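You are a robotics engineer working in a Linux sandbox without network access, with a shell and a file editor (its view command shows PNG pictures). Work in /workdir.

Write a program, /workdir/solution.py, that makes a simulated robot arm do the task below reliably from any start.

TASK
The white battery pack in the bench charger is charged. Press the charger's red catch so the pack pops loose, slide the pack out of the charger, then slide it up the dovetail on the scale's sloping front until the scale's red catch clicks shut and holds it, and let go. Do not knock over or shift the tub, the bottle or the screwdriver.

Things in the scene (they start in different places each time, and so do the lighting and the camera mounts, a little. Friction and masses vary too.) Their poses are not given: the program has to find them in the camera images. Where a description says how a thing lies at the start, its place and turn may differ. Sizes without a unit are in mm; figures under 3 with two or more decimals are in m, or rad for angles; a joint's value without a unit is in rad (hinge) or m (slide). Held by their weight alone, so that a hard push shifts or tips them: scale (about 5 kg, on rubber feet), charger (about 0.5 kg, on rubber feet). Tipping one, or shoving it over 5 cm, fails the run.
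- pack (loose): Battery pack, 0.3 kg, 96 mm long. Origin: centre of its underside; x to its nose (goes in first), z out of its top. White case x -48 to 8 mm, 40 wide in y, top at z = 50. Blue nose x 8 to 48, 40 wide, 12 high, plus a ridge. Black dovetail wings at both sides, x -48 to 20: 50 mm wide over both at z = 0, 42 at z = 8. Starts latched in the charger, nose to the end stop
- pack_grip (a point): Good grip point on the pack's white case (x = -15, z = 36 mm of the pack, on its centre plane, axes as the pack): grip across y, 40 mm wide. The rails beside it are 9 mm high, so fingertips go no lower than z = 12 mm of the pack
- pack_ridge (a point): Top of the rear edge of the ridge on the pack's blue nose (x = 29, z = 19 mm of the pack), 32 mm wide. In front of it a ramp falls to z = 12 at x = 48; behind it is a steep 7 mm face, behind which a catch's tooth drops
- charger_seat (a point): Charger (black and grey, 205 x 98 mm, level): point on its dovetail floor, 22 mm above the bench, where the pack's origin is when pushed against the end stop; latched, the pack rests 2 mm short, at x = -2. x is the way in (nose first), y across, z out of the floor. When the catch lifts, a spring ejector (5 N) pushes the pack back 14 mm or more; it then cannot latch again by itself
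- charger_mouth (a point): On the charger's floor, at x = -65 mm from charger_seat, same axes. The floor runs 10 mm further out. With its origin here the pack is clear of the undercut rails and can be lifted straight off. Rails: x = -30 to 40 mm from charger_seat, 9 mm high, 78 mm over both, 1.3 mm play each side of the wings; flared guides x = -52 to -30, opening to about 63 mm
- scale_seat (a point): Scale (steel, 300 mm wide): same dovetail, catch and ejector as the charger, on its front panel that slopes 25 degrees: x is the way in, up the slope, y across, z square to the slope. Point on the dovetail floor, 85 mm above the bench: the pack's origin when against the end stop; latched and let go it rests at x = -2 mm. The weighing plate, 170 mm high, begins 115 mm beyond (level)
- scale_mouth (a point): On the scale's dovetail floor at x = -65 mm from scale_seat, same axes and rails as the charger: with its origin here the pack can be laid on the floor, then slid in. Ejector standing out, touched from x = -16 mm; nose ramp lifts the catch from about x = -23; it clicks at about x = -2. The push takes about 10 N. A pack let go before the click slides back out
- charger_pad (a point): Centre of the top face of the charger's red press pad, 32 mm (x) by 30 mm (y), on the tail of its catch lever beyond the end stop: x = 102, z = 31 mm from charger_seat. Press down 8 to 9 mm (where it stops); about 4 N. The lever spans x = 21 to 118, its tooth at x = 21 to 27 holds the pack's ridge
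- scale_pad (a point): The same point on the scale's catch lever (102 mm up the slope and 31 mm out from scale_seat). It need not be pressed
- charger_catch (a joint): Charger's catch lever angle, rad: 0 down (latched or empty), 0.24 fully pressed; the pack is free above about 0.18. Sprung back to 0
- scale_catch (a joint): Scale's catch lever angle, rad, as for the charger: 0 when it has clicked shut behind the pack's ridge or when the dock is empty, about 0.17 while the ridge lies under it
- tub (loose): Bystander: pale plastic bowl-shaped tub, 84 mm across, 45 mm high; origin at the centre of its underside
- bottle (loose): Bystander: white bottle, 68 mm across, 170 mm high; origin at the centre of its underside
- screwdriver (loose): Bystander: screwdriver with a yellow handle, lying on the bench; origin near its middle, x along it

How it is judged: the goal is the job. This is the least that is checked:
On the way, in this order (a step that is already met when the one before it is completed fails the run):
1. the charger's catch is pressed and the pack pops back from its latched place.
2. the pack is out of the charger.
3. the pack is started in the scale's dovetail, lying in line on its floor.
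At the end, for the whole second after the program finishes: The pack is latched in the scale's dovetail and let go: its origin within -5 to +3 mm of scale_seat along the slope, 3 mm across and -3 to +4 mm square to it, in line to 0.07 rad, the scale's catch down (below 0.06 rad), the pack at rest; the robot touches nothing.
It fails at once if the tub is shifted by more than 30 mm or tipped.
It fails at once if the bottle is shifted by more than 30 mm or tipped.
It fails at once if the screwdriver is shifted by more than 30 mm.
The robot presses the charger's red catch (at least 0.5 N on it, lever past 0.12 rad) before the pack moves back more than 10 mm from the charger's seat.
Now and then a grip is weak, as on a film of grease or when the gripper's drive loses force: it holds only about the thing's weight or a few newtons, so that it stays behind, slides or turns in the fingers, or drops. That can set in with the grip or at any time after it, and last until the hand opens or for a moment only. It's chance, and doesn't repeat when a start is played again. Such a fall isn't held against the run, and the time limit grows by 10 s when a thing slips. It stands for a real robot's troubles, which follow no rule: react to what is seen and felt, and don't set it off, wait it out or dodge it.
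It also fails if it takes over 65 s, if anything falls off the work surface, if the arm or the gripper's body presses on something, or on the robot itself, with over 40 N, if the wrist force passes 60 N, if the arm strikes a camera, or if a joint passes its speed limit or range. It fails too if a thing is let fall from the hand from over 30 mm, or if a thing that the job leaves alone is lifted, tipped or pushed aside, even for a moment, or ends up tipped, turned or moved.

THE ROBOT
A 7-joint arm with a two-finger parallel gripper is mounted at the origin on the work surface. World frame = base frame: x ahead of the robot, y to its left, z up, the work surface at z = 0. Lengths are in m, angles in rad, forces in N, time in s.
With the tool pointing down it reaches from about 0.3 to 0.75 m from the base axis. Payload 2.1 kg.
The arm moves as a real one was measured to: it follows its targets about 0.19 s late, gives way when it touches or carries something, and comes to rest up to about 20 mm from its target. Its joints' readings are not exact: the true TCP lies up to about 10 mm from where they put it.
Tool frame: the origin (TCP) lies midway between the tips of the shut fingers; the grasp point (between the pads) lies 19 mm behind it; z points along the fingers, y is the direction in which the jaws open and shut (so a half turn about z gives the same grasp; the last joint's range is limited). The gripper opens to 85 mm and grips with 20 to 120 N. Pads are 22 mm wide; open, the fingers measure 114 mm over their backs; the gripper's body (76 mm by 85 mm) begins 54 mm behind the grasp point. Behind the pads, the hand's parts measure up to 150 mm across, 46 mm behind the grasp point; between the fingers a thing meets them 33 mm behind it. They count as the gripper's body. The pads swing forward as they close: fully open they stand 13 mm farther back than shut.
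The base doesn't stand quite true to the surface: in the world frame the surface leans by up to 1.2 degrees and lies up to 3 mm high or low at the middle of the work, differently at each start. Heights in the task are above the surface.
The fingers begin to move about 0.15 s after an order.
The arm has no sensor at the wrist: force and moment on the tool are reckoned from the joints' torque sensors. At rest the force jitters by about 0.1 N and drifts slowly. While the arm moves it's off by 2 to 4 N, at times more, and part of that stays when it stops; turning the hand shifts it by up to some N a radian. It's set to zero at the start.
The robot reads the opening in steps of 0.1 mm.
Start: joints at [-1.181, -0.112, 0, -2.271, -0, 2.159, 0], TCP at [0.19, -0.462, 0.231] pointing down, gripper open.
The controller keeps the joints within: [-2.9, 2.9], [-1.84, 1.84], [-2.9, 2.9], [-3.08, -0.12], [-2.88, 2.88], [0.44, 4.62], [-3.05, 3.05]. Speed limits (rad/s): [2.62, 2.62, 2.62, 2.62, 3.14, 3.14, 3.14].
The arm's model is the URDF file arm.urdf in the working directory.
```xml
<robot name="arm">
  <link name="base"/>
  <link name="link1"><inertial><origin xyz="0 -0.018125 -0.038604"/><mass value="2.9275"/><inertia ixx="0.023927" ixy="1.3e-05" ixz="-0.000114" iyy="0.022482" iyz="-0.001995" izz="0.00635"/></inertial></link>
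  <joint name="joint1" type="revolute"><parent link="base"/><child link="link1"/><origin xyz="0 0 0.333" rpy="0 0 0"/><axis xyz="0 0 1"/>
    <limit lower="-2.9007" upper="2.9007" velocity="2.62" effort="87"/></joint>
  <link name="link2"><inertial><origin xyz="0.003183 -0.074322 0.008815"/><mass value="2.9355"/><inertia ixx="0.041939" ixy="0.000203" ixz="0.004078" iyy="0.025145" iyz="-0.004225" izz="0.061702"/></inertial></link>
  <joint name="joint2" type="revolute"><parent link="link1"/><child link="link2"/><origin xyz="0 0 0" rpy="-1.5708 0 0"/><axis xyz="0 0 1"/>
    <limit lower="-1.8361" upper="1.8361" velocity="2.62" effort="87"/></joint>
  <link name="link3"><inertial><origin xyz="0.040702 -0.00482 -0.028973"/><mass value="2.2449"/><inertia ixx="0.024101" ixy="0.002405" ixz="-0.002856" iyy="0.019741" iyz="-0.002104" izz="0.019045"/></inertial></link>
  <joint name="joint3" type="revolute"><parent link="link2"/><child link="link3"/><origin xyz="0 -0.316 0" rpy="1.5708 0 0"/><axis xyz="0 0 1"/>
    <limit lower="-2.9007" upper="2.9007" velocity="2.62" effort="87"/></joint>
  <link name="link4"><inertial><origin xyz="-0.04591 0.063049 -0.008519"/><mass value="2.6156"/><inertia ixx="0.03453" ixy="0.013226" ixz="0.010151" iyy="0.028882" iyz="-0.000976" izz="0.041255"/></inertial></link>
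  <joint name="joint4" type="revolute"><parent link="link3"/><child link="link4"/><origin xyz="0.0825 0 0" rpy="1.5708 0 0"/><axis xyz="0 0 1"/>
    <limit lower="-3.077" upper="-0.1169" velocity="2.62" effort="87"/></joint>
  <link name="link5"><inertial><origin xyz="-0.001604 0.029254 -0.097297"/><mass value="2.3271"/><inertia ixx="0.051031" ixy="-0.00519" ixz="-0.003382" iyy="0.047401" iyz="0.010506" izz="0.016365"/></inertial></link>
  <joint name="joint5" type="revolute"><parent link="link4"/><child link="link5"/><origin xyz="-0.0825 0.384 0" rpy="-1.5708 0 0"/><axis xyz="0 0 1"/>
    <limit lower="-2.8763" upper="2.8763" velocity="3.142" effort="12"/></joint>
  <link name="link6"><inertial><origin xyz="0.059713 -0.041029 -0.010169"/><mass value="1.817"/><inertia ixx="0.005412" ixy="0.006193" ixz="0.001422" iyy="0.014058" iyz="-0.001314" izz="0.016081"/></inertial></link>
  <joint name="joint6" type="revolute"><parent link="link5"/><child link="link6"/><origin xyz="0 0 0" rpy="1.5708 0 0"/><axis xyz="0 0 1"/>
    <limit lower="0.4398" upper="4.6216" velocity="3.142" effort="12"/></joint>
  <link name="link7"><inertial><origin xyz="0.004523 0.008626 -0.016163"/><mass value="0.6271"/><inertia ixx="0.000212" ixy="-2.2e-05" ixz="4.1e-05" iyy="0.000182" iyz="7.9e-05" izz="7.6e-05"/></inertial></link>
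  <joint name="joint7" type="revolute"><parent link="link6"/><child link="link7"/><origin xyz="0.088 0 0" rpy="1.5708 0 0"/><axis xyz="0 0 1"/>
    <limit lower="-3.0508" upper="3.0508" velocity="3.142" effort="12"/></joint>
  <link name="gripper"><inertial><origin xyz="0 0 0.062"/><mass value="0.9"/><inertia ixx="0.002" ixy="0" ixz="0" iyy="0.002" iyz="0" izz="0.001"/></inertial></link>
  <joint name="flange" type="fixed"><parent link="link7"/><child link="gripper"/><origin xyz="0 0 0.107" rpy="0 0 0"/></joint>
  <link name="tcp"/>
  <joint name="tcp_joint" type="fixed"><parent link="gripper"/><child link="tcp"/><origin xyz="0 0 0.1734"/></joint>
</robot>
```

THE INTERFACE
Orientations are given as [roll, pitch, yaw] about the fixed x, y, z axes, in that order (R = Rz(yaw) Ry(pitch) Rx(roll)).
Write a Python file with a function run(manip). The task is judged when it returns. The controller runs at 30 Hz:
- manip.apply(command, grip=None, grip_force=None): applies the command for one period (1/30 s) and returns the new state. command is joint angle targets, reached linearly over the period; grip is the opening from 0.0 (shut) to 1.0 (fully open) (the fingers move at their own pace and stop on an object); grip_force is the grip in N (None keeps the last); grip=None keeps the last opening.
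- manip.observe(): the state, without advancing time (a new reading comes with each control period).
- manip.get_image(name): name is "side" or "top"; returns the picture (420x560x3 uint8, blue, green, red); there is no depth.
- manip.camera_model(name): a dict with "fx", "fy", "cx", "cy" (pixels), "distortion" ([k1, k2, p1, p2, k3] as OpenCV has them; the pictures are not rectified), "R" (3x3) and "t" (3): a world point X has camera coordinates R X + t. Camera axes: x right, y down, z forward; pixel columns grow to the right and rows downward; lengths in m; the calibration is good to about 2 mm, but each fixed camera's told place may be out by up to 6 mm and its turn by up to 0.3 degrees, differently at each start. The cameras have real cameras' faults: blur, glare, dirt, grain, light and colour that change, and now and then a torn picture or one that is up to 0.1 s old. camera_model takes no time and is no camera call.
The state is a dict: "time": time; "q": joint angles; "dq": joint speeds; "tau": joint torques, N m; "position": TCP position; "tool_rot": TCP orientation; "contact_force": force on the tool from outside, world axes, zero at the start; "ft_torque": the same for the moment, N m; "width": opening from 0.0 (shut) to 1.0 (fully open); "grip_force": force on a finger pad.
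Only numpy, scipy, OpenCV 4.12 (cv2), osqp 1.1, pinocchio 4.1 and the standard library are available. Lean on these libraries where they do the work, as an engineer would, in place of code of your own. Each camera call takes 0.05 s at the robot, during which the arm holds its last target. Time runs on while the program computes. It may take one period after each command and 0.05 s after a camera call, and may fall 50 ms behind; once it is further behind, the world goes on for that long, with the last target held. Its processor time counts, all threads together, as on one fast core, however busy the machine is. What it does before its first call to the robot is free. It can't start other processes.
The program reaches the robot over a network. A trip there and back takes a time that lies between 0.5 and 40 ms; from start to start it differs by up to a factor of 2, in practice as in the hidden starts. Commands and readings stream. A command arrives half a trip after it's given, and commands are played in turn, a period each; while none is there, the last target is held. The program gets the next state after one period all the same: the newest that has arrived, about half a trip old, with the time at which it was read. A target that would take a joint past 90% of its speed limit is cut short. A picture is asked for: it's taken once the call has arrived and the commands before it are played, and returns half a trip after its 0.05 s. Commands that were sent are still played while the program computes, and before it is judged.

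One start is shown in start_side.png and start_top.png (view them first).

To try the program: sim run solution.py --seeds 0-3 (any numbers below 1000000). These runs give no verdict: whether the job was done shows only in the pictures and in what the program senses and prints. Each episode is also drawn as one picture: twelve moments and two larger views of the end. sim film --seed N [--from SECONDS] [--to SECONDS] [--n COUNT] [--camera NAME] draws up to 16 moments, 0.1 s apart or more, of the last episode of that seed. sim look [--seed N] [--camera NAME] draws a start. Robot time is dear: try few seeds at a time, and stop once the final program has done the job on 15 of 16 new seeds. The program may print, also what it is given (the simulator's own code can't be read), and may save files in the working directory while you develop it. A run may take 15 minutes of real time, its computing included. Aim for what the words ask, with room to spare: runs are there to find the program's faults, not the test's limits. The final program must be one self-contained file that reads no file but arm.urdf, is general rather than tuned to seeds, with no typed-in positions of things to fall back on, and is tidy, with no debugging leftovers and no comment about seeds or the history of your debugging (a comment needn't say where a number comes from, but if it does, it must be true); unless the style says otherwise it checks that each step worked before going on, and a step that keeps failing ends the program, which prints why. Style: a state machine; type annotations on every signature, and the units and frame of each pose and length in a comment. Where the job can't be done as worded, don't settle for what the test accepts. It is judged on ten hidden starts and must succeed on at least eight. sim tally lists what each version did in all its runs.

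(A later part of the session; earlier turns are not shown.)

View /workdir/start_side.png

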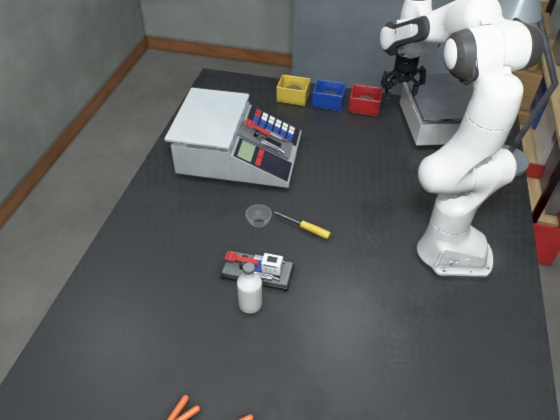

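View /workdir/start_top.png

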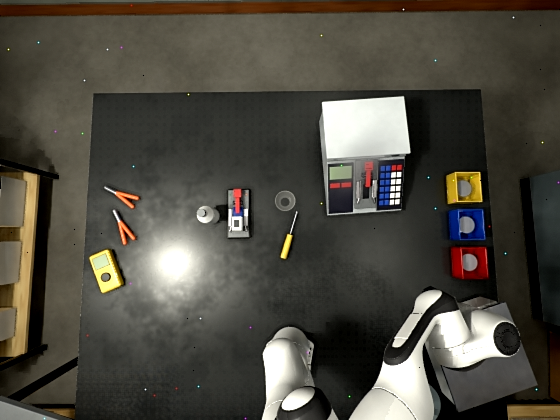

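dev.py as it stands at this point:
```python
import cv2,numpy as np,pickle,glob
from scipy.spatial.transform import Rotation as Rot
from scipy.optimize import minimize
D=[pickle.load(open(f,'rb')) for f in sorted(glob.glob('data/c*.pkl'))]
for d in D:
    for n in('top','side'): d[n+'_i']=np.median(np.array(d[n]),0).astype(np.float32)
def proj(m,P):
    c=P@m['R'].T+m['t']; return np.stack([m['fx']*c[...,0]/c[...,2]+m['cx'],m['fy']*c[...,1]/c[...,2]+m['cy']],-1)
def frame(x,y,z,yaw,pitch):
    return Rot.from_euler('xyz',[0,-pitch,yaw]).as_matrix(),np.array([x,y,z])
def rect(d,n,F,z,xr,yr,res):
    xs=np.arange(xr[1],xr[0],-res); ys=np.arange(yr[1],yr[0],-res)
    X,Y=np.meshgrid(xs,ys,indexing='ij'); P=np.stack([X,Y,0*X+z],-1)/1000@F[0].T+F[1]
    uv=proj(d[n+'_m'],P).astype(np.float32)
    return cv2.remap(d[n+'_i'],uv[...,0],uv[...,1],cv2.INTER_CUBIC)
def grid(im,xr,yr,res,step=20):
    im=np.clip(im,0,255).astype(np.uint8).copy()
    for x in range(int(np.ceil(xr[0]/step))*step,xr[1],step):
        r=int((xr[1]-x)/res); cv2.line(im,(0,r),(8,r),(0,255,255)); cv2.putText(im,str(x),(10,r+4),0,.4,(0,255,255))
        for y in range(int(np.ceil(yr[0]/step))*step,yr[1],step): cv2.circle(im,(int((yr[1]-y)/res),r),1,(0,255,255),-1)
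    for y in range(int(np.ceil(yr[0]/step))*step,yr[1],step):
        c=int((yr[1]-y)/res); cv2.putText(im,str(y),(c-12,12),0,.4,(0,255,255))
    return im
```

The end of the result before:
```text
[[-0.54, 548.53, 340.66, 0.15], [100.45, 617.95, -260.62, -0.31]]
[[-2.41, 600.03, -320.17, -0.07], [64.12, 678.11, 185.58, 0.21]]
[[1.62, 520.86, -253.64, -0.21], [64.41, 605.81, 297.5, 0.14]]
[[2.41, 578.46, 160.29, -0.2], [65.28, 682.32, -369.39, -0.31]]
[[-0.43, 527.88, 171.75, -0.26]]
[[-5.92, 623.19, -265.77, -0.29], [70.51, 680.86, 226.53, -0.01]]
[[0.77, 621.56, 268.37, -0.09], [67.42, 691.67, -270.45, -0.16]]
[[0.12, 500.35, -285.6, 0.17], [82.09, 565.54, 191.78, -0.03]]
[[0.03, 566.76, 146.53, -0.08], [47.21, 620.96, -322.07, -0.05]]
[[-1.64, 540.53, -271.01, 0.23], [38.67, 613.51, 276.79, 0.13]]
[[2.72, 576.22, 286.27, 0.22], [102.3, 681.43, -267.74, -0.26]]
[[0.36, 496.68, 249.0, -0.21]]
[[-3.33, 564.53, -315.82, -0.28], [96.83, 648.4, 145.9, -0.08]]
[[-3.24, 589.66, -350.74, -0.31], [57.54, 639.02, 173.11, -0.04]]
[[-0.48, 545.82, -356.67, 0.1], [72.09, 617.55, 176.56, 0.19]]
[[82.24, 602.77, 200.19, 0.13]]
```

```bash
cd /workdir; cat > a2.py <<'E'
from dev import *
B=pickle.load(open('blobs.pkl','rb')); S=np.radians(25)
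def feat(r):
    f=np.dstack([r[...,2]-r[...,1],r[...,0]-r[...,1],r.mean(2)*.5]); f=f-cv2.GaussianBlur(f,(0,0),10); return f/f.std()
idx=[i for i in range(16) if len(B[i])==2]
res={}
for name,k in(('ch',0),('sc',1)):
    P={}
    for i in idx:
        _,x,y,a=B[i][k]; x/=1e3;y/=1e3
        if k==0: P[i]=np.array([x-.076*np.cos(a),y-.076*np.sin(a),a])
        else:
            C=-D[i]['top_m']['R'].T@D[i]['top_m']['t']; s=(C[2]-.145)/(C[2]-.053); x=C[0]+(x-C[0])*s;y=C[1]+(y-C[1])*s
            P[i]=np.array([x-.056*np.cos(a),y-.056*np.sin(a),a])
    z0,pt,zp,xr,yr=((.022,0,31,(-70,130),(-40,40)) if k==0 else (.085,S,-5,(-100,125),(-155,155)))
    for n in ('top','side'):
      Q={i:P[i].copy() for i in idx}
      g=lambda i,p,zp=zp,xr=xr,yr=yr,res=2: rect(D[i],n,frame(p[0],p[1],z0,p[2],pt),zp,xr,yr,res)
      for it in range(3):
        T=np.mean([feat(g(i,Q[i])) for i in idx],0)
        for i in idx:
            f=lambda u:-(feat(g(i,Q[i]+u*[1e-3,1e-3,.01]))*T).mean()
            Q[i]=Q[i]+minimize(f,np.zeros(3),method='Nelder-Mead',options=dict(initial_simplex=np.vstack([np.zeros(3),3*np.eye(3)]),xatol=.05,fatol=1e-4)).x*[1e-3,1e-3,.01]
      res[name,n]=Q
      if n=='top': P=Q
      else: print(np.round([(Q[i]-P[i])*[1e3,1e3,57] for i in idx],1))
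pickle.dump(res,open('rough.pkl','wb'))
def avg(name,n,zp,xr,yr,r):
    z0,pt=(.022,0) if name=='ch' else (.085,S)
    ims=[rect(D[i],n,frame(p[0],p[1],z0,p[2],pt),zp,xr,yr,r) for i,p in res[name,n].items()]
    ims=[im/np.percentile(im,97,axis=(0,1))*240 for im in ims]
    return grid(np.mean(ims,0),xr,yr,r)
cv2.imwrite('z1.png',np.hstack([avg('sc',n,-5,(-130,150),(-170,170),.35) for n in('top','side')]))
cv2.imwrite('z2.png',np.hstack([avg('ch',n,z,(-100,150),(-70,70),.3) for n,z in(('top',31),('top',0),('side',31),('side',50))]))
E
python3 a2.py
```

View /workdir/z1.png

View /workdir/z2.png

```text
[[ -9.8  -2.1  -0.8]
 [  1.4 -21.4   7.6]
 [ -1.4  -9.7   5.3]
 [  3.2   1.7   1.1]
 [ -2.    8.2  -0.4]
 [  5.9  -0.1  -0.4]
 [  5.4   9.1  -3.2]
 [ -3.8  -9.5   1.2]
 [ -2.5   3.3   8.7]
 [ -3.4   6.5   0.1]
 [  7.2 -20.2   5.5]
 [ -9.4 -11.5   8.1]
 [  8.4  -5.7  -4. ]]
[[-10.1   9.    0. ]
 [  0.8  -7.9  -0.5]
 [ -0.7  -1.1  -0.5]
 [  5.1   6.4   0.4]
 [  0.8   1.   -0. ]
 [  1.2   0.   -0.5]
 [  4.1   1.2  -0.3]
 [ -3.6 -12.2  -0.4]
 [ -8.1  14.5  -0.1]
 [ -2.6  15.7   0.1]
 [  2.7  -1.8   0.5]
 [ -9.8  -2.6  -0.1]
 [  6.2  -7.2  -0.5]]
```

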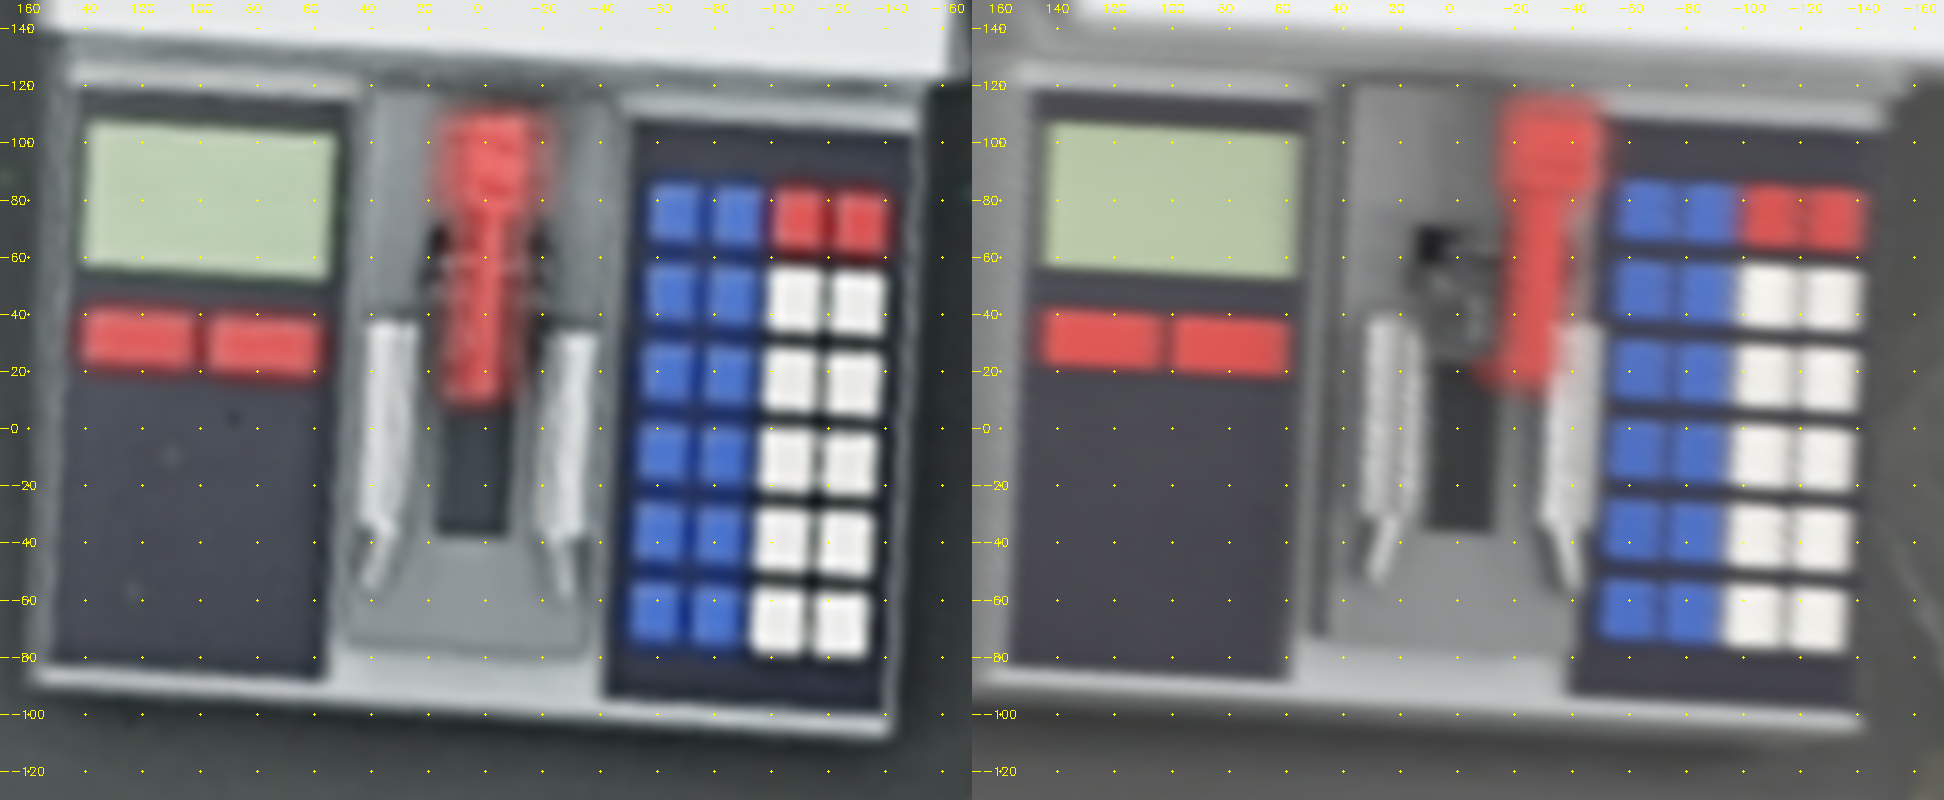

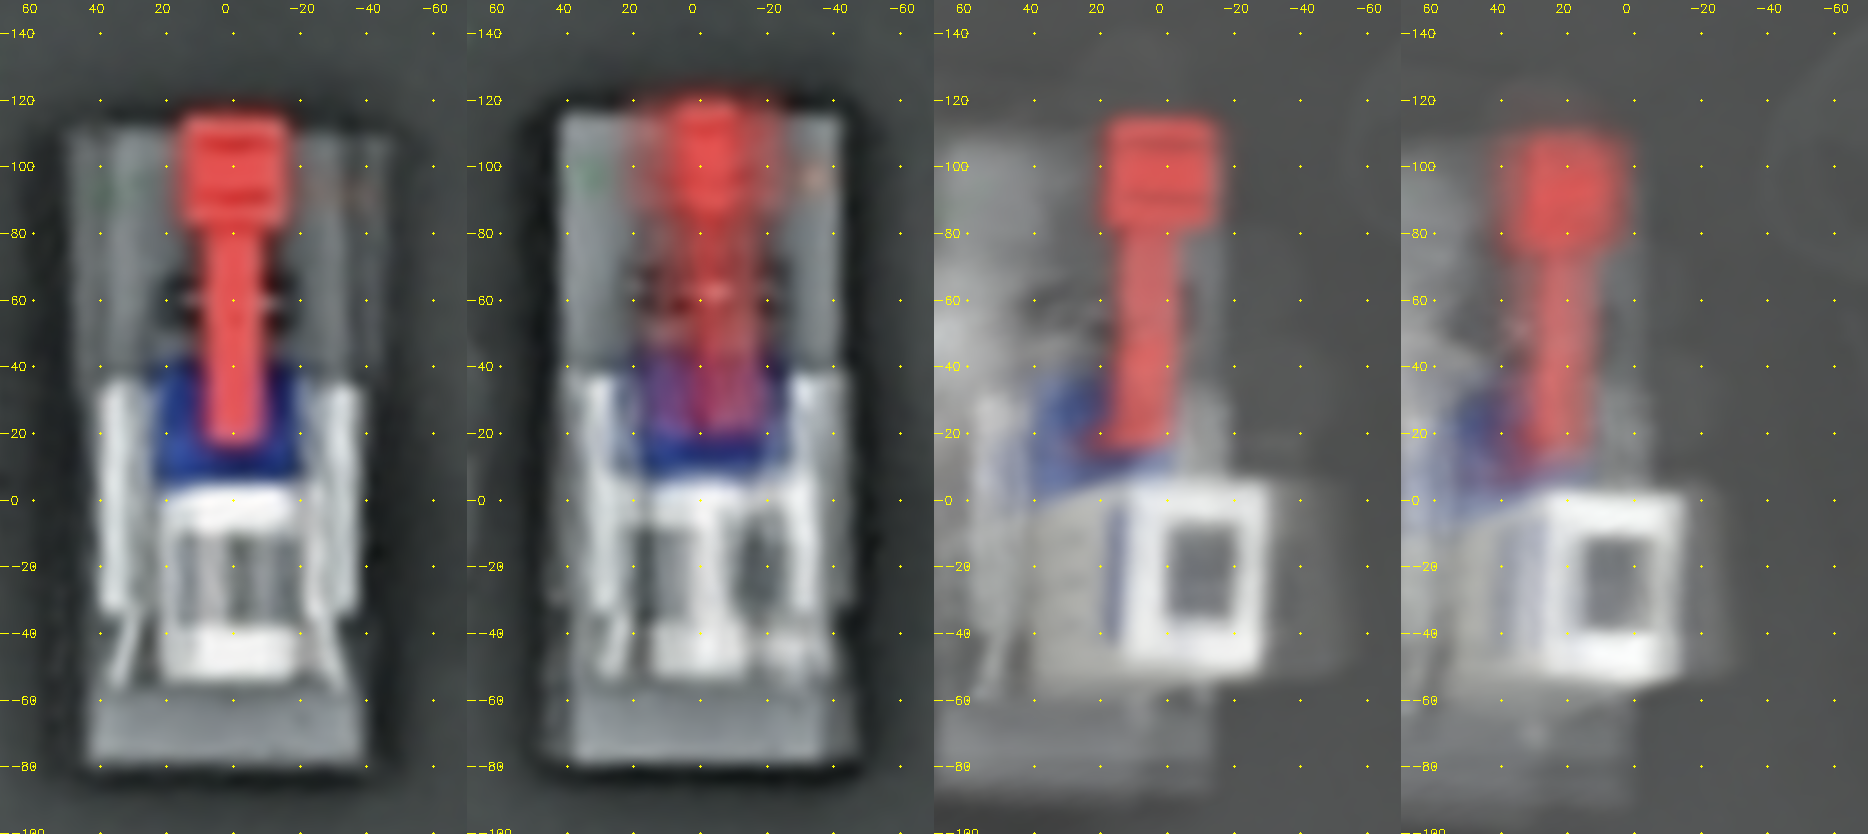

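```bash
cd /workdir; cat > a3.py <<'E'
from dev import *
res=pickle.load(open('rough.pkl','rb'));S=np.radians(25)
def avg(name,n,zp,xr,yr,r,sel):
    z0,pt=(.022,0) if name=='ch' else (.085,S)
    ims=[]
    for i,p in res[name,n].items():
        if p[1]*sel<0: continue
        R,t=frame(p[0],p[1],z0,p[2]-.044,pt); t=t+R@[-.004,.002,0]
        ims.append(rect(D[i],n,(R,t),zp,xr,yr,r))
    ims=[im/np.percentile(im,97,axis=(0,1))*240 for im in ims]
    return grid(np.mean(ims,0),xr,yr,r,10 if 0 else 20)
cv2.imwrite('z1.png',np.vstack([np.hstack([avg('sc',n,-5,(-110,150),(-170,170),.35,s) for n in('top','side')]) for s in(1,-1)]))
E
python3 a3.py; sim film --seed 0 --n 1; sim film --seed 0 --n 1 --camera foo; sim look --camera foo
```

View /workdir/z1.png

```text
picture: /workdir/pics/part_0_0.png
refused: cameras: side, top
refused: cameras: side, top
```

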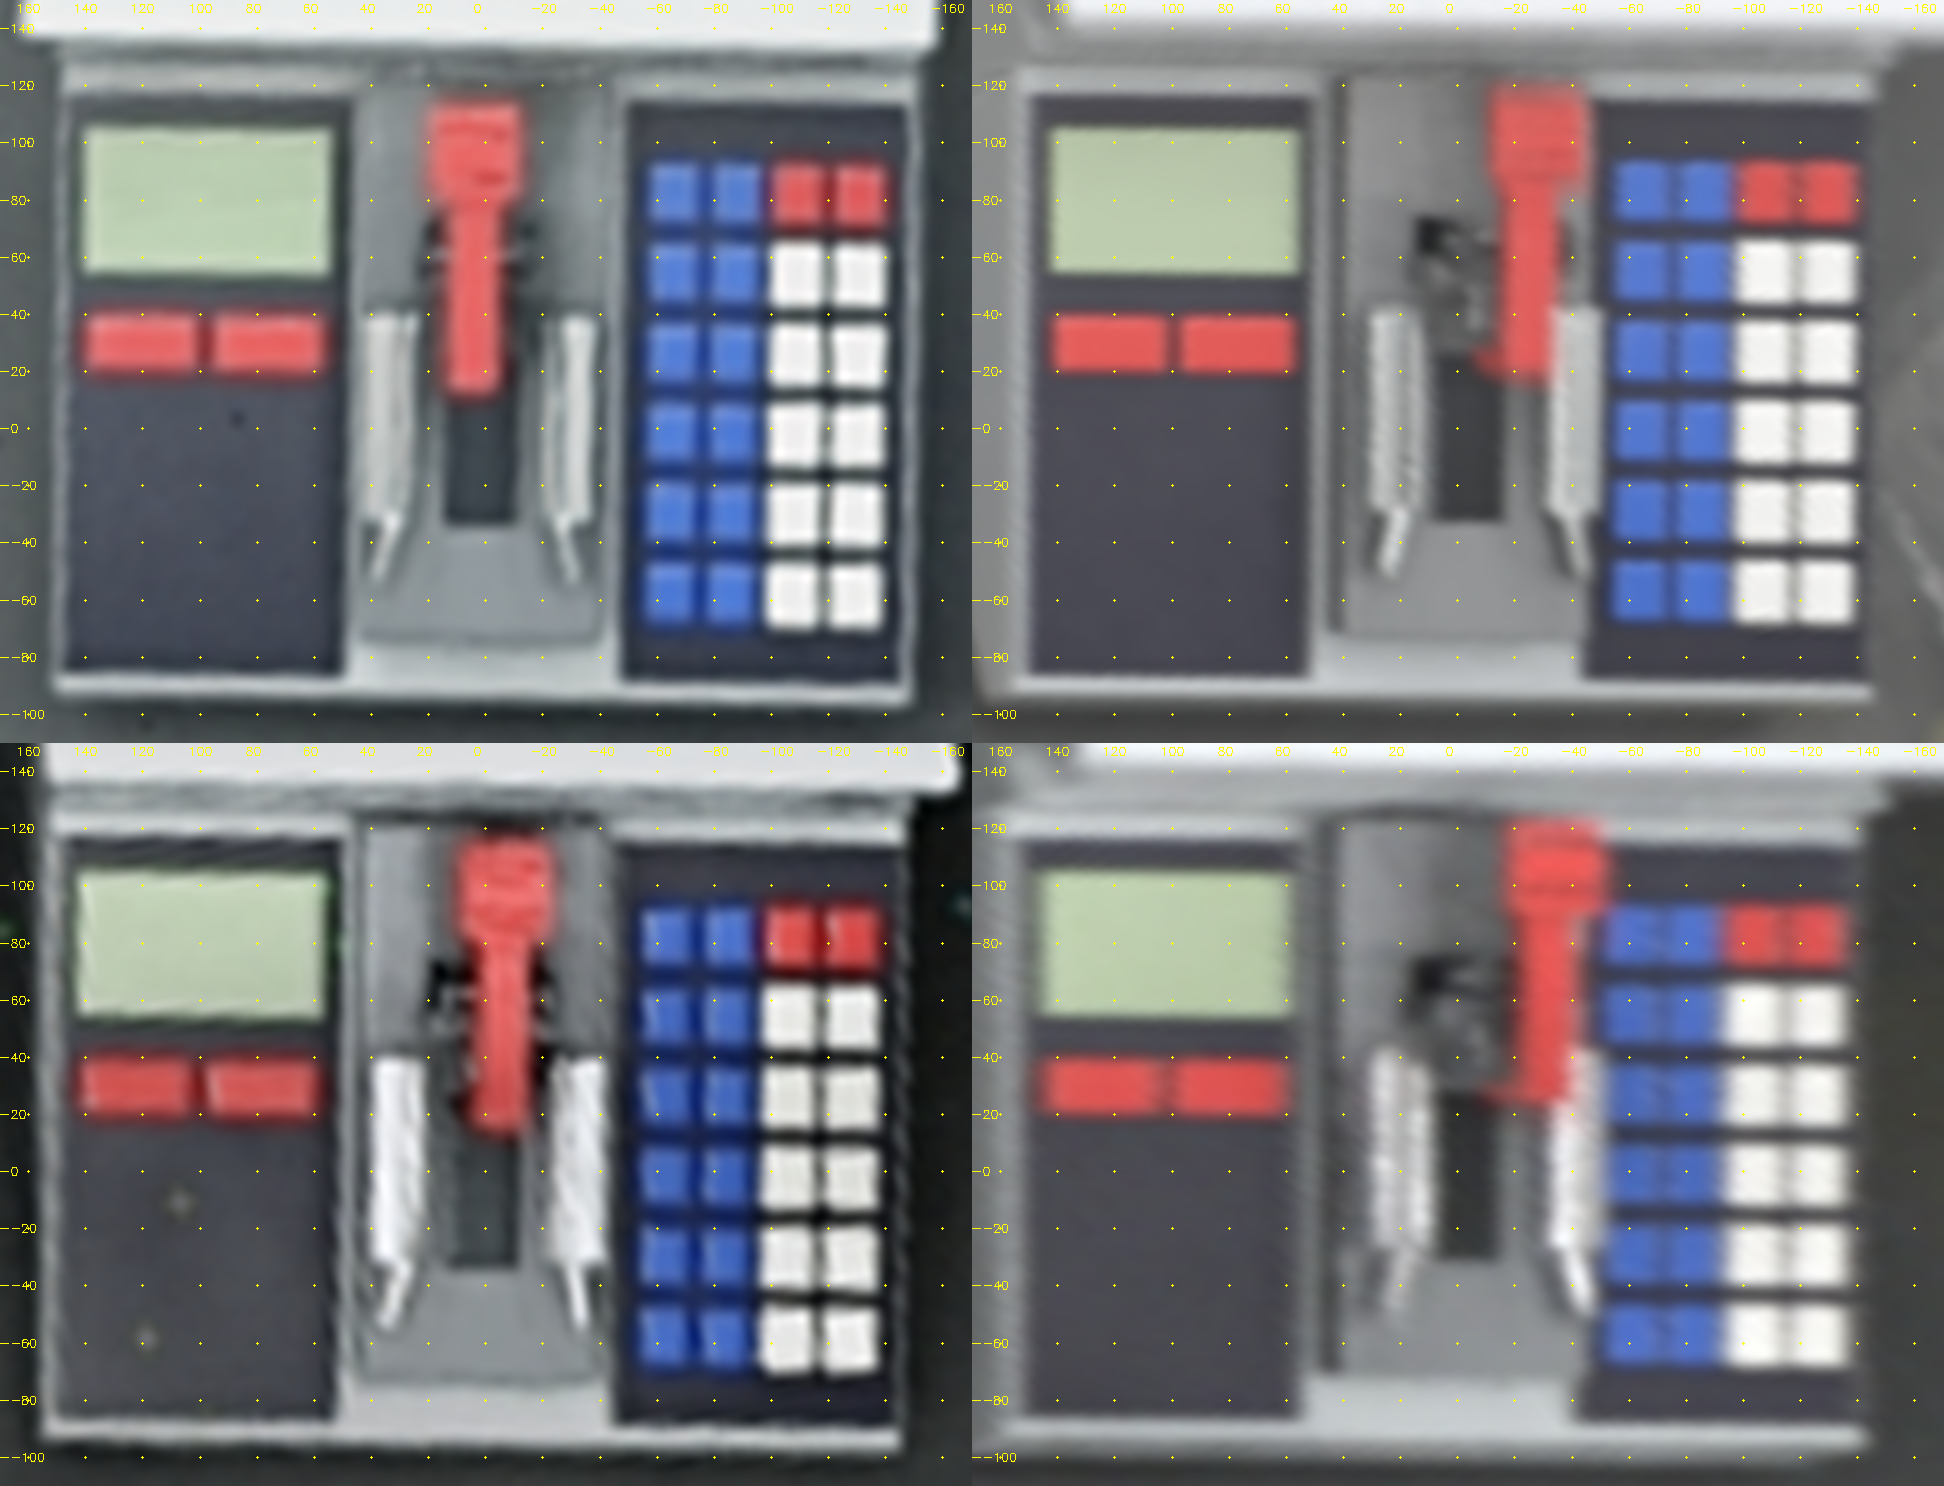

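```bash
cd /workdir; cat > vis.py <<'E'
from __future__ import annotations

from dataclasses import dataclass
from enum import Enum, auto
from typing import Any, Callable

import cv2
import numpy as np
import pinocchio as pin
from scipy.ndimage import map_coordinates
from scipy.optimize import least_squares
from scipy.spatial.transform import Rotation

Array = np.ndarray
Pose = pin.SE3
MM = 1e-3
SLOPE = np.radians(25.0)  # rad, scale's front against the bench
CHARGER_FLOOR = 0.022     # m, charger_seat above the bench
SCALE_FLOOR = 0.085       # m, scale_seat above the bench


def pose_of(position: Any, yaw: float = 0.0, rise: float = 0.0) -> Pose:
    """Frame at `position` (m), its x axis turned by `yaw` and raised by `rise` (rad)."""
    return Pose(pin.rpy.rpyToMatrix(0.0, -rise, yaw), np.array(position, float))


def yaw_of(pose: Pose) -> float:
    """Heading (rad) of the frame's x axis in its parent frame."""
    return float(np.arctan2(pose.rotation[1, 0], pose.rotation[0, 0]))


def carry(pose: Pose, points: Array) -> Array:
    """Points (..., 3; m) of the frame `pose`, expressed in its parent frame."""
    return points @ pose.rotation.T + pose.translation


# ---------------------------------------------------------------- how things look

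# Blue, green, red of each material, 0 to 1.
PALETTE = {"bench": (.25, .25, .25), "red": (.2, .2, .85), "blue": (.7, .3, .2), "white": (.95, .95, .95),
           "grey": (.5, .5, .5), "steel": (.75, .75, .75), "rail": (.8, .8, .8), "black": (.1, .1, .1),
           "panel": (.25, .2, .2), "label": (.25, .25, .25), "display": (.6, .78, .68)}
MATERIALS = list(PALETTE)
COLOURS = np.array(list(PALETTE.values()), np.float32)

# x, x, y, y, z, z bounds in mm in the thing's own frame, and the material.
Box = tuple[float, float, float, float, float, float, str]


def both_sides(box: Box) -> list[Box]:
    """The box and its mirror image in y."""
    return [box, (box[0], box[1], -box[3], -box[2], *box[4:])]


def slid(boxes: list[Box], x: float) -> list[Box]:
    """The boxes moved by `x` (mm) along the thing's x axis."""
    return [(b[0] + x, b[1] + x, *b[2:]) for b in boxes]


PACK: list[Box] = [  # pack frame
    (-48, 8, -20, 20, 0, 50, "white"), (-35, -6, -10.5, 10.5, 50, 50.3, "label"),
    (-42, 2, -20.3, 20.3, 42, 46, "blue"), (8, 48, -20, 20, 0, 12, "blue"),
    (29, 40, -16, 16, 12, 18, "blue"), (-48, 20, -24, 24, 0, 6, "black")]
DOCK: list[Box] = [  # seat frame, common to the charger and the scale
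    (-75, 120, -42, 42, -8, 0, "grey"), (-33, 30, -12, 12, 0, 0.2, "label"),
    *both_sides((-30, 40, 23, 39, 0, 9, "rail")), *both_sides((-41, -30, 27, 32, 0, 9, "rail")),
    *both_sides((-52, -41, 31, 36, 0, 9, "rail")), *both_sides((58, 72, 10, 17, 0, 24, "black")),
    (48, 56, -18, 18, 0, 14, "label"), (21, 86, -9, 9, 22, 28, "red"), (21, 27, -9, 9, 13, 22, "red"),
    (86, 118, -15, 15, 24, 31, "red")]
CHARGER: list[Box] = [*DOCK, (-80, 125, -49, 49, -20, -7, "black")]
SCALE: list[Box] = [
    *DOCK, (-95, 126, -150, 150, -16, -8, "steel"), *both_sides((-87, 116, 47, 146, -8, -7, "panel")),
    (54, 105, 53, 140, -7, -6, "display"), (20, 40, 56, 95, -7, -5, "red"), (20, 40, 99, 138, -7, -5, "red"),
    *[(71.5 - 28 * row, 92.5 - 28 * row, -74.5 - 21.2 * col, -56.5 - 21.2 * col, -7, -4,
       "blue" if col < 2 else "white" if row else "red") for row in range(6) for col in range(4)]]


def cast(boxes: list[Box], origins: Array, rays: Array) -> tuple[Array, Array, Array]:
    """Cast rays (n, 3; m, thing's frame). Per ray: range (inf on a miss), material, axis of the face hit."""
    inverse = (1.0 / np.where(np.abs(rays) < 1e-9, 1e-9, rays)).T.astype(np.float32)
    start = np.atleast_2d(origins).T.astype(np.float32)
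    depth = np.full(len(rays), np.inf, np.float32)
    material, axis = np.zeros((2, len(rays)), int)
    for box in boxes:
        bounds = np.array(box[:6], np.float32)[:, None] * MM
        low, high = (bounds[0::2] - start) * inverse, (bounds[1::2] - start) * inverse
        entries = np.minimum(low, high)
        entry = entries.max(0)
        hit = np.flatnonzero((entry < np.maximum(low, high).min(0)) & (entry < depth))
        depth[hit], material[hit], axis[hit] = entry[hit], MATERIALS.index(box[6]), entries[:, hit].argmax(0)
    return depth, material, axis


def corners(boxes: list[Box]) -> Array:
    """All corners of the boxes (n, 3; m, thing's frame)."""
    return MM * np.array([(x, y, z) for b in boxes for x in b[0:2] for y in b[2:4] for z in b[4:6]])


def opponent(colours: Array) -> Array:
    """Redness, blueness and (weighted down) brightness of blue-green-red values."""
    return colours @ np.array([[0, 1, .12], [-1, -1, .12], [1, 0, .12]], np.float32)


@dataclass
class View:
    """A picture without lens distortion, and the pinhole camera that took it."""
    image: Array       # blue, green, red, 0 to 1
    focal: Array       # px
    centre: Array      # px
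    from_world: Pose   # world frame in the camera frame, m

    def project(self, points: Array) -> Array:
        """Pixels (column, row) of world points (..., 3; m)."""
        local = carry(self.from_world, points)
        return local[..., :2] / local[..., 2:] * self.focal + self.centre

    def sample(self, pixels: Array) -> Array:
        """Colours (n, 3) at pixels (n, 2)."""
        return np.stack([map_coordinates(self.image[..., c], pixels.T[::-1], order=1, mode="nearest")
                         for c in range(3)], 1)

    def plan(self, xs: Array, ys: Array, height: float) -> Array:
        """The picture laid on a level grid (m, world frame): rows along x, columns along y."""
        grid = np.stack(np.broadcast_arrays(xs[:, None], ys[None, :], height), -1)
        return cv2.remap(self.image, self.project(grid).astype(np.float32), None, cv2.INTER_LINEAR)


class Patch:
    """A thing's expected look in one view, for scoring poses near the one it was drawn at."""

    def __init__(self, view: View, boxes: list[Box], pose: Pose, blur: float = 0.6) -> None:
        """Draw the boxes at `pose` (world frame, m), blurred by `blur` (px)."""
        self.view = view
        outline = view.project(carry(pose, corners(boxes)))
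        first = np.floor(outline.min(0)) - 3
        cols, rows = (np.ceil(outline.max(0)) + 4 - first).astype(int)
        fine = 3
        pixels = first + (np.stack(np.meshgrid(np.arange(cols * fine), np.arange(rows * fine)), -1) - 1) / fine
        eye = (view.from_world * pose).inverse()
        rays = np.dstack([(pixels - view.centre) / view.focal, np.ones(pixels.shape[:2])]) @ eye.rotation.T
        depth, material, axis = (a.reshape(rays.shape[:2]) for a in cast(boxes, eye.translation, rays.reshape(-1, 3)))

        def soften(layer: Array) -> Array:
            small = cv2.resize(layer.astype(np.float32), (cols, rows), interpolation=cv2.INTER_AREA)
            return cv2.GaussianBlur(small, (0, 0), blur)

        hit = np.isfinite(depth)
        cover = soften(hit)
        keep = cover > 0.02
        mean_depth = soften(np.where(hit, depth, 0.0))[keep] / cover[keep]
        self.points = eye.translation + rays[1::fine, 1::fine][keep] * mean_depth[:, None]  # m, thing's frame
        face = 3 * material + axis
        kinds = np.unique(face)
        self.shares = np.stack([soften(face == kind)[keep] for kind in kinds], 1)
        self.colours = self.shares @ COLOURS[kinds // 3]
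        self.weights = np.ones(len(self.points))

    def seen(self, pose: Pose) -> Array:
        """Opponent colours that the view shows where the thing would be at `pose` (world frame, m)."""
        return opponent(self.view.sample(self.view.project(carry(pose, self.points))))

    def likeness(self, pose: Pose) -> float:
        """Correlation of the view with the thing's nominal colours at `pose` (world frame, m)."""
        seen, drawn = self.seen(pose), opponent(self.colours)
        seen, drawn = seen - seen.mean(0), drawn - drawn.mean(0)
        return float((seen * drawn).sum() / (np.linalg.norm(seen) * np.linalg.norm(drawn) + 1e-9))

    def misfit(self, pose: Pose) -> Array:
        """What is left (n, 3) at `pose` (world frame, m) once each face has its best colour in this light."""
        seen = self.seen(pose)
        weighted = self.shares * self.weights[:, None] ** 2
        tints = np.linalg.solve(weighted.T @ self.shares + 1e-3 * np.eye(weighted.shape[1]), weighted.T @ seen)
        return (seen - self.shares @ tints) / (seen.std(0).sum() + 1e-6)

    def distrust_outliers(self, pose: Pose) -> None:
        """Weigh down the pixels that fit badly at `pose` (world frame, m): glare, dirt, things in front."""
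        size = np.linalg.norm(self.misfit(pose), axis=1)
        self.weights = 1.0 / np.sqrt(1.0 + (size / (2.0 * np.median(size) + 1e-6)) ** 2)


def nudged(pose: Pose, step: Array) -> Pose:
    """`pose` moved in the world by step[:2] (mm along x, y) and turned about the vertical by step[2] (degrees)."""
    turn = pin.rpy.rpyToMatrix(0.0, 0.0, np.radians(step[2]))
    return Pose(turn @ pose.rotation, pose.translation + MM * np.array([step[0], step[1], 0.0]))


def align(view: View, boxes: list[Box], guess: Pose, reach: float) -> tuple[Pose, float]:
    """Best pose (world frame, m) within `reach` (m) of `guess`, at its height and tilt; and its likeness."""
    patch = Patch(view, boxes, guess)
    margin = int(np.ceil(reach / 0.003))
    steps = [np.array([3.0 * i, 3.0 * j, 0.0]) for i in range(-margin, margin + 1) for j in range(-margin, margin + 1)]
    pose = max((nudged(guess, s) for s in steps), key=patch.likeness)
    for _ in range(3):
        patch.distrust_outliers(pose)
        fit = least_squares(lambda s: (patch.misfit(nudged(pose, s - 1)) * patch.weights[:, None]).ravel(),
                            np.ones(3), diff_step=0.1, max_nfev=6, x_scale=1.0, ftol=1e-3)
        pose = nudged(pose, fit.x - 1)
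    return pose, patch.likeness(pose)


def search(view: View, boxes: list[Box], height: float, rise: float, yaws: Array, count: int) -> list[Pose]:
    """The `count` likeliest poses (world frame, m) in the overhead view of a thing whose origin is at `height` (m)."""
    cell = 0.004  # m
    xs, ys = np.arange(0.15, 0.9, cell), np.arange(-0.6, 0.6, cell)
    outline = carry(pose_of((0, 0, height), 0.0, rise), corners(boxes))
    middle = (outline.min(0) + outline.max(0)) / 2  # m, from the bench under the origin
    half = int(np.ceil(np.linalg.norm((outline - middle)[:, :2], axis=1).max() / cell))
    offsets = (np.arange(4 * half + 2) - 2 * half - 0.5) * cell / 2
    above = np.stack(np.broadcast_arrays(middle[0] + offsets[:, None], offsets[None, :], 1.0), -1).reshape(-1, 3)
    to_thing = pose_of((0, 0, height), 0.0, rise).inverse()
    depth, material, _ = cast(boxes, carry(to_thing, above), np.tile(-to_thing.rotation[:, 2], (len(above), 1)))
    drawn = opponent(COLOURS[material] - COLOURS[0]).reshape(len(offsets), len(offsets), 3)
    drawn = cv2.resize(drawn, None, fx=0.5, fy=0.5, interpolation=cv2.INTER_AREA)

    def detail(picture: Array) -> Array:
        return cv2.GaussianBlur(picture, (0, 0), 0.8) - cv2.GaussianBlur(picture, (0, 0), 5.0)

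    plan = detail(opponent(view.plan(xs, ys, 1.0 - float(np.median(depth[np.isfinite(depth)])))))
    plan = cv2.copyMakeBorder(plan, half, half, half, half, cv2.BORDER_CONSTANT)
    scores = np.array([cv2.matchTemplate(
        plan, detail(cv2.warpAffine(drawn, cv2.getRotationMatrix2D((half, half), np.degrees(yaw), 1.0),
                                    drawn.shape[:2])), cv2.TM_CCORR) for yaw in yaws])
    energy = cv2.GaussianBlur((plan ** 2).sum(2), (0, 0), half / 2)[half:-half, half:-half]
    best = scores.max(0) / np.sqrt(energy + np.median(energy))
    found = []
    for _ in range(count):
        row, col = np.unravel_index(best.argmax(), best.shape)
        yaw = yaws[scores[:, row, col].argmax()]
        found.append(pose_of((xs[row], ys[col], height), yaw) * pose_of((-middle[0], 0, 0), 0.0, rise))
        cv2.circle(best, (int(col), int(row)), 12, -np.inf, -1)
    return found
E
cat > a4.py <<'E'
from vis import *
import vis,pickle,glob,time
cv2.setNumThreads(1)
D=[pickle.load(open(f,'rb')) for f in sorted(glob.glob('data/c*.pkl'))]
def views(d):
    return {n:View(np.median(np.array(d[n]),0).astype(np.float32)/255,np.array([m['fx'],m['fy']]),np.array([m['cx'],m['cy']]),Pose(m['R'],m['t'])) for n in('top','side') for m in [d[n+'_m']]}
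if __name__=='__main__':
  out=[]
  for d in D:
    V=views(d); t=time.process_time(); r={}
    for nm,b,h,rise in(('sc',SCALE,SCALE_FLOOR,SLOPE),('ch',CHARGER+slid(PACK,-2),CHARGER_FLOOR,0)):
        c=search(V['top'],b,h,rise,np.radians(np.arange(-42,43,6)),3)
        if nm=='ch': c=[p for p in c if np.linalg.norm((p.translation-r['sc','top'].translation)[:2])>.2]
        t1=time.process_time()
        p,l=align(V['top'],b,c[0],.009); q,m=align(V['side'],b,p,.021)
        r[nm,'top']=p;r[nm,'side']=q
        print(nm,np.round(p.translation*1e3),'%5.1f %.2f %.2f'%(np.degrees(yaw_of(p)),l,m),np.round((q.translation-p.translation)[:2]*1e3,1),'%5.1f'%np.degrees(yaw_of(q)-yaw_of(p)),'t %.2f %.2f'%(t1-t,time.process_time()-t),end=' | ')
    print(); out.append({k:v.homogeneous for k,v in r.items()})
  pickle.dump(out,open('fit.pkl','wb'))
E
OMP_NUM_THREADS=1 OPENBLAS_NUM_THREADS=1 python3 a4.py
```

```text
sc [ 544. -227.   85.] -11.1 0.94 0.95 [-9.3 11.3]   0.5 t 0.26 1.28 | ch [470. 331.  22.]   8.0 0.92 0.93 [-10.   -2.9]   0.4 t 1.48 1.80 | 
sc [598. 164.  85.]  11.0 0.93 0.95 [ 0.6 -4.6]  -0.0 t 0.29 1.33 | ch [ 522. -316.   22.]  -3.7 0.95 0.72 [  1.3 -12.1]   2.0 t 1.53 1.74 | 
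sc [531. 275.  85.]   2.6 0.93 0.93 [-0.2  1.7]  -0.3 t 0.26 1.51 | ch [ 445. -238.   22.] -12.0 0.95 0.62 [-1.4  0.3]  -0.8 t 1.71 1.94 | 
sc [ 603. -329.   85.]  -9.4 0.90 0.91 [5.7 9.1]   0.6 t 0.27 1.42 | ch [502. 177.  22.] -12.1 0.96 0.83 [3.2 2.7]   1.4 t 1.68 2.06 | 
sc [ 520. -346.   85.]  -8.9 0.94 0.94 [ 3.4 18.1]   0.1 t 0.34 1.30 | ch [454. 196.  22.] -17.5 0.91 0.88 [2.6 2.9]   2.2 t 1.57 1.95 | 
sc [600. 219.  85.]  -5.4 0.91 0.93 [0.9 2.4]   0.5 t 0.30 1.54 | ch [ 549. -244.   22.] -16.9 0.95 0.85 [0.8 7.1]   1.0 t 1.74 1.97 | 
sc [ 611. -246.   85.]  -1.7 0.92 0.94 [1.2 4. ]  -0.5 t 0.27 1.16 | ch [544. 277.  22.]  -5.7 0.95 0.88 [4.9 0.9]   0.3 t 1.35 1.65 | 
sc [493. 185.  85.]  -5.7 0.94 0.94 [5.1 3.7]  -0.1 t 0.27 1.50 | ch [ 424. -301.   22.]  10.5 0.96 0.86 [4.2 7.2]  -0.2 t 1.70 1.94 | 
sc [ 547. -301.   85.]   6.8 0.81 0.91 [-3.7 -7.5]   0.3 t 0.28 1.06 | ch [488. 152.  22.]  -3.7 0.92 0.86 [-3.8 -5.6]  -0.1 t 1.26 1.55 | 
sc [541. 256.  85.]   6.2 0.73 0.96 [-6.8 16.7]   1.0 t 0.28 1.49 | ch [ 462. -291.   22.]  12.9 0.91 0.72 [-3.2 15. ]   2.7 t 1.69 1.90 | 
sc [ 604. -237.   85.]  -7.7 0.90 0.95 [-2.  19.5]   0.3 t 0.28 1.23 | ch [498. 272.  22.]  11.5 0.92 0.88 [-3.4  5.3]   0.7 t 1.43 1.71 | 
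sc [ 509. -274.   85.] -11.4 0.65 0.85 [10.7  2.6]   1.3 t 0.27 1.22 | ch [421. 267.  22.] -12.6 0.93 0.81 [12.5  3.6]   0.1 t 1.43 1.74 | 
sc [572. 147.  85.]  -6.9 0.95 0.91 [3.3 0.1]   0.7 t 0.26 1.44 | ch [ 481. -300.   22.] -12.2 0.79 0.55 [ 7.  -5.9]  -0.8 t 1.64 1.87 | 
sc [564. 168.  85.]  -4.9 0.95 0.96 [-9.2 -0.3]   0.1 t 0.28 1.44 | ch [ 515. -329.   22.] -16.9 0.95 0.68 [-8.9 -0.2]   0.7 t 1.64 1.87 | 
sc [544. 157.  85.]   9.3 0.95 0.93 [ 6.  -3.7]  -0.1 t 0.27 1.36 | ch [ 469. -368.   22.]   7.0 0.94 0.72 [  8.6 -10.3]   0.1 t 1.56 1.77 | 
sc [529. 183.  85.]   4.5 0.95 0.92 [-5.3  4.2]  -0.2 t 0.28 1.41 | ch [ 450. -285.   22.] -11.5 0.81 0.67 [-6.4  9. ]   0.5 t 1.61 1.84 |
```

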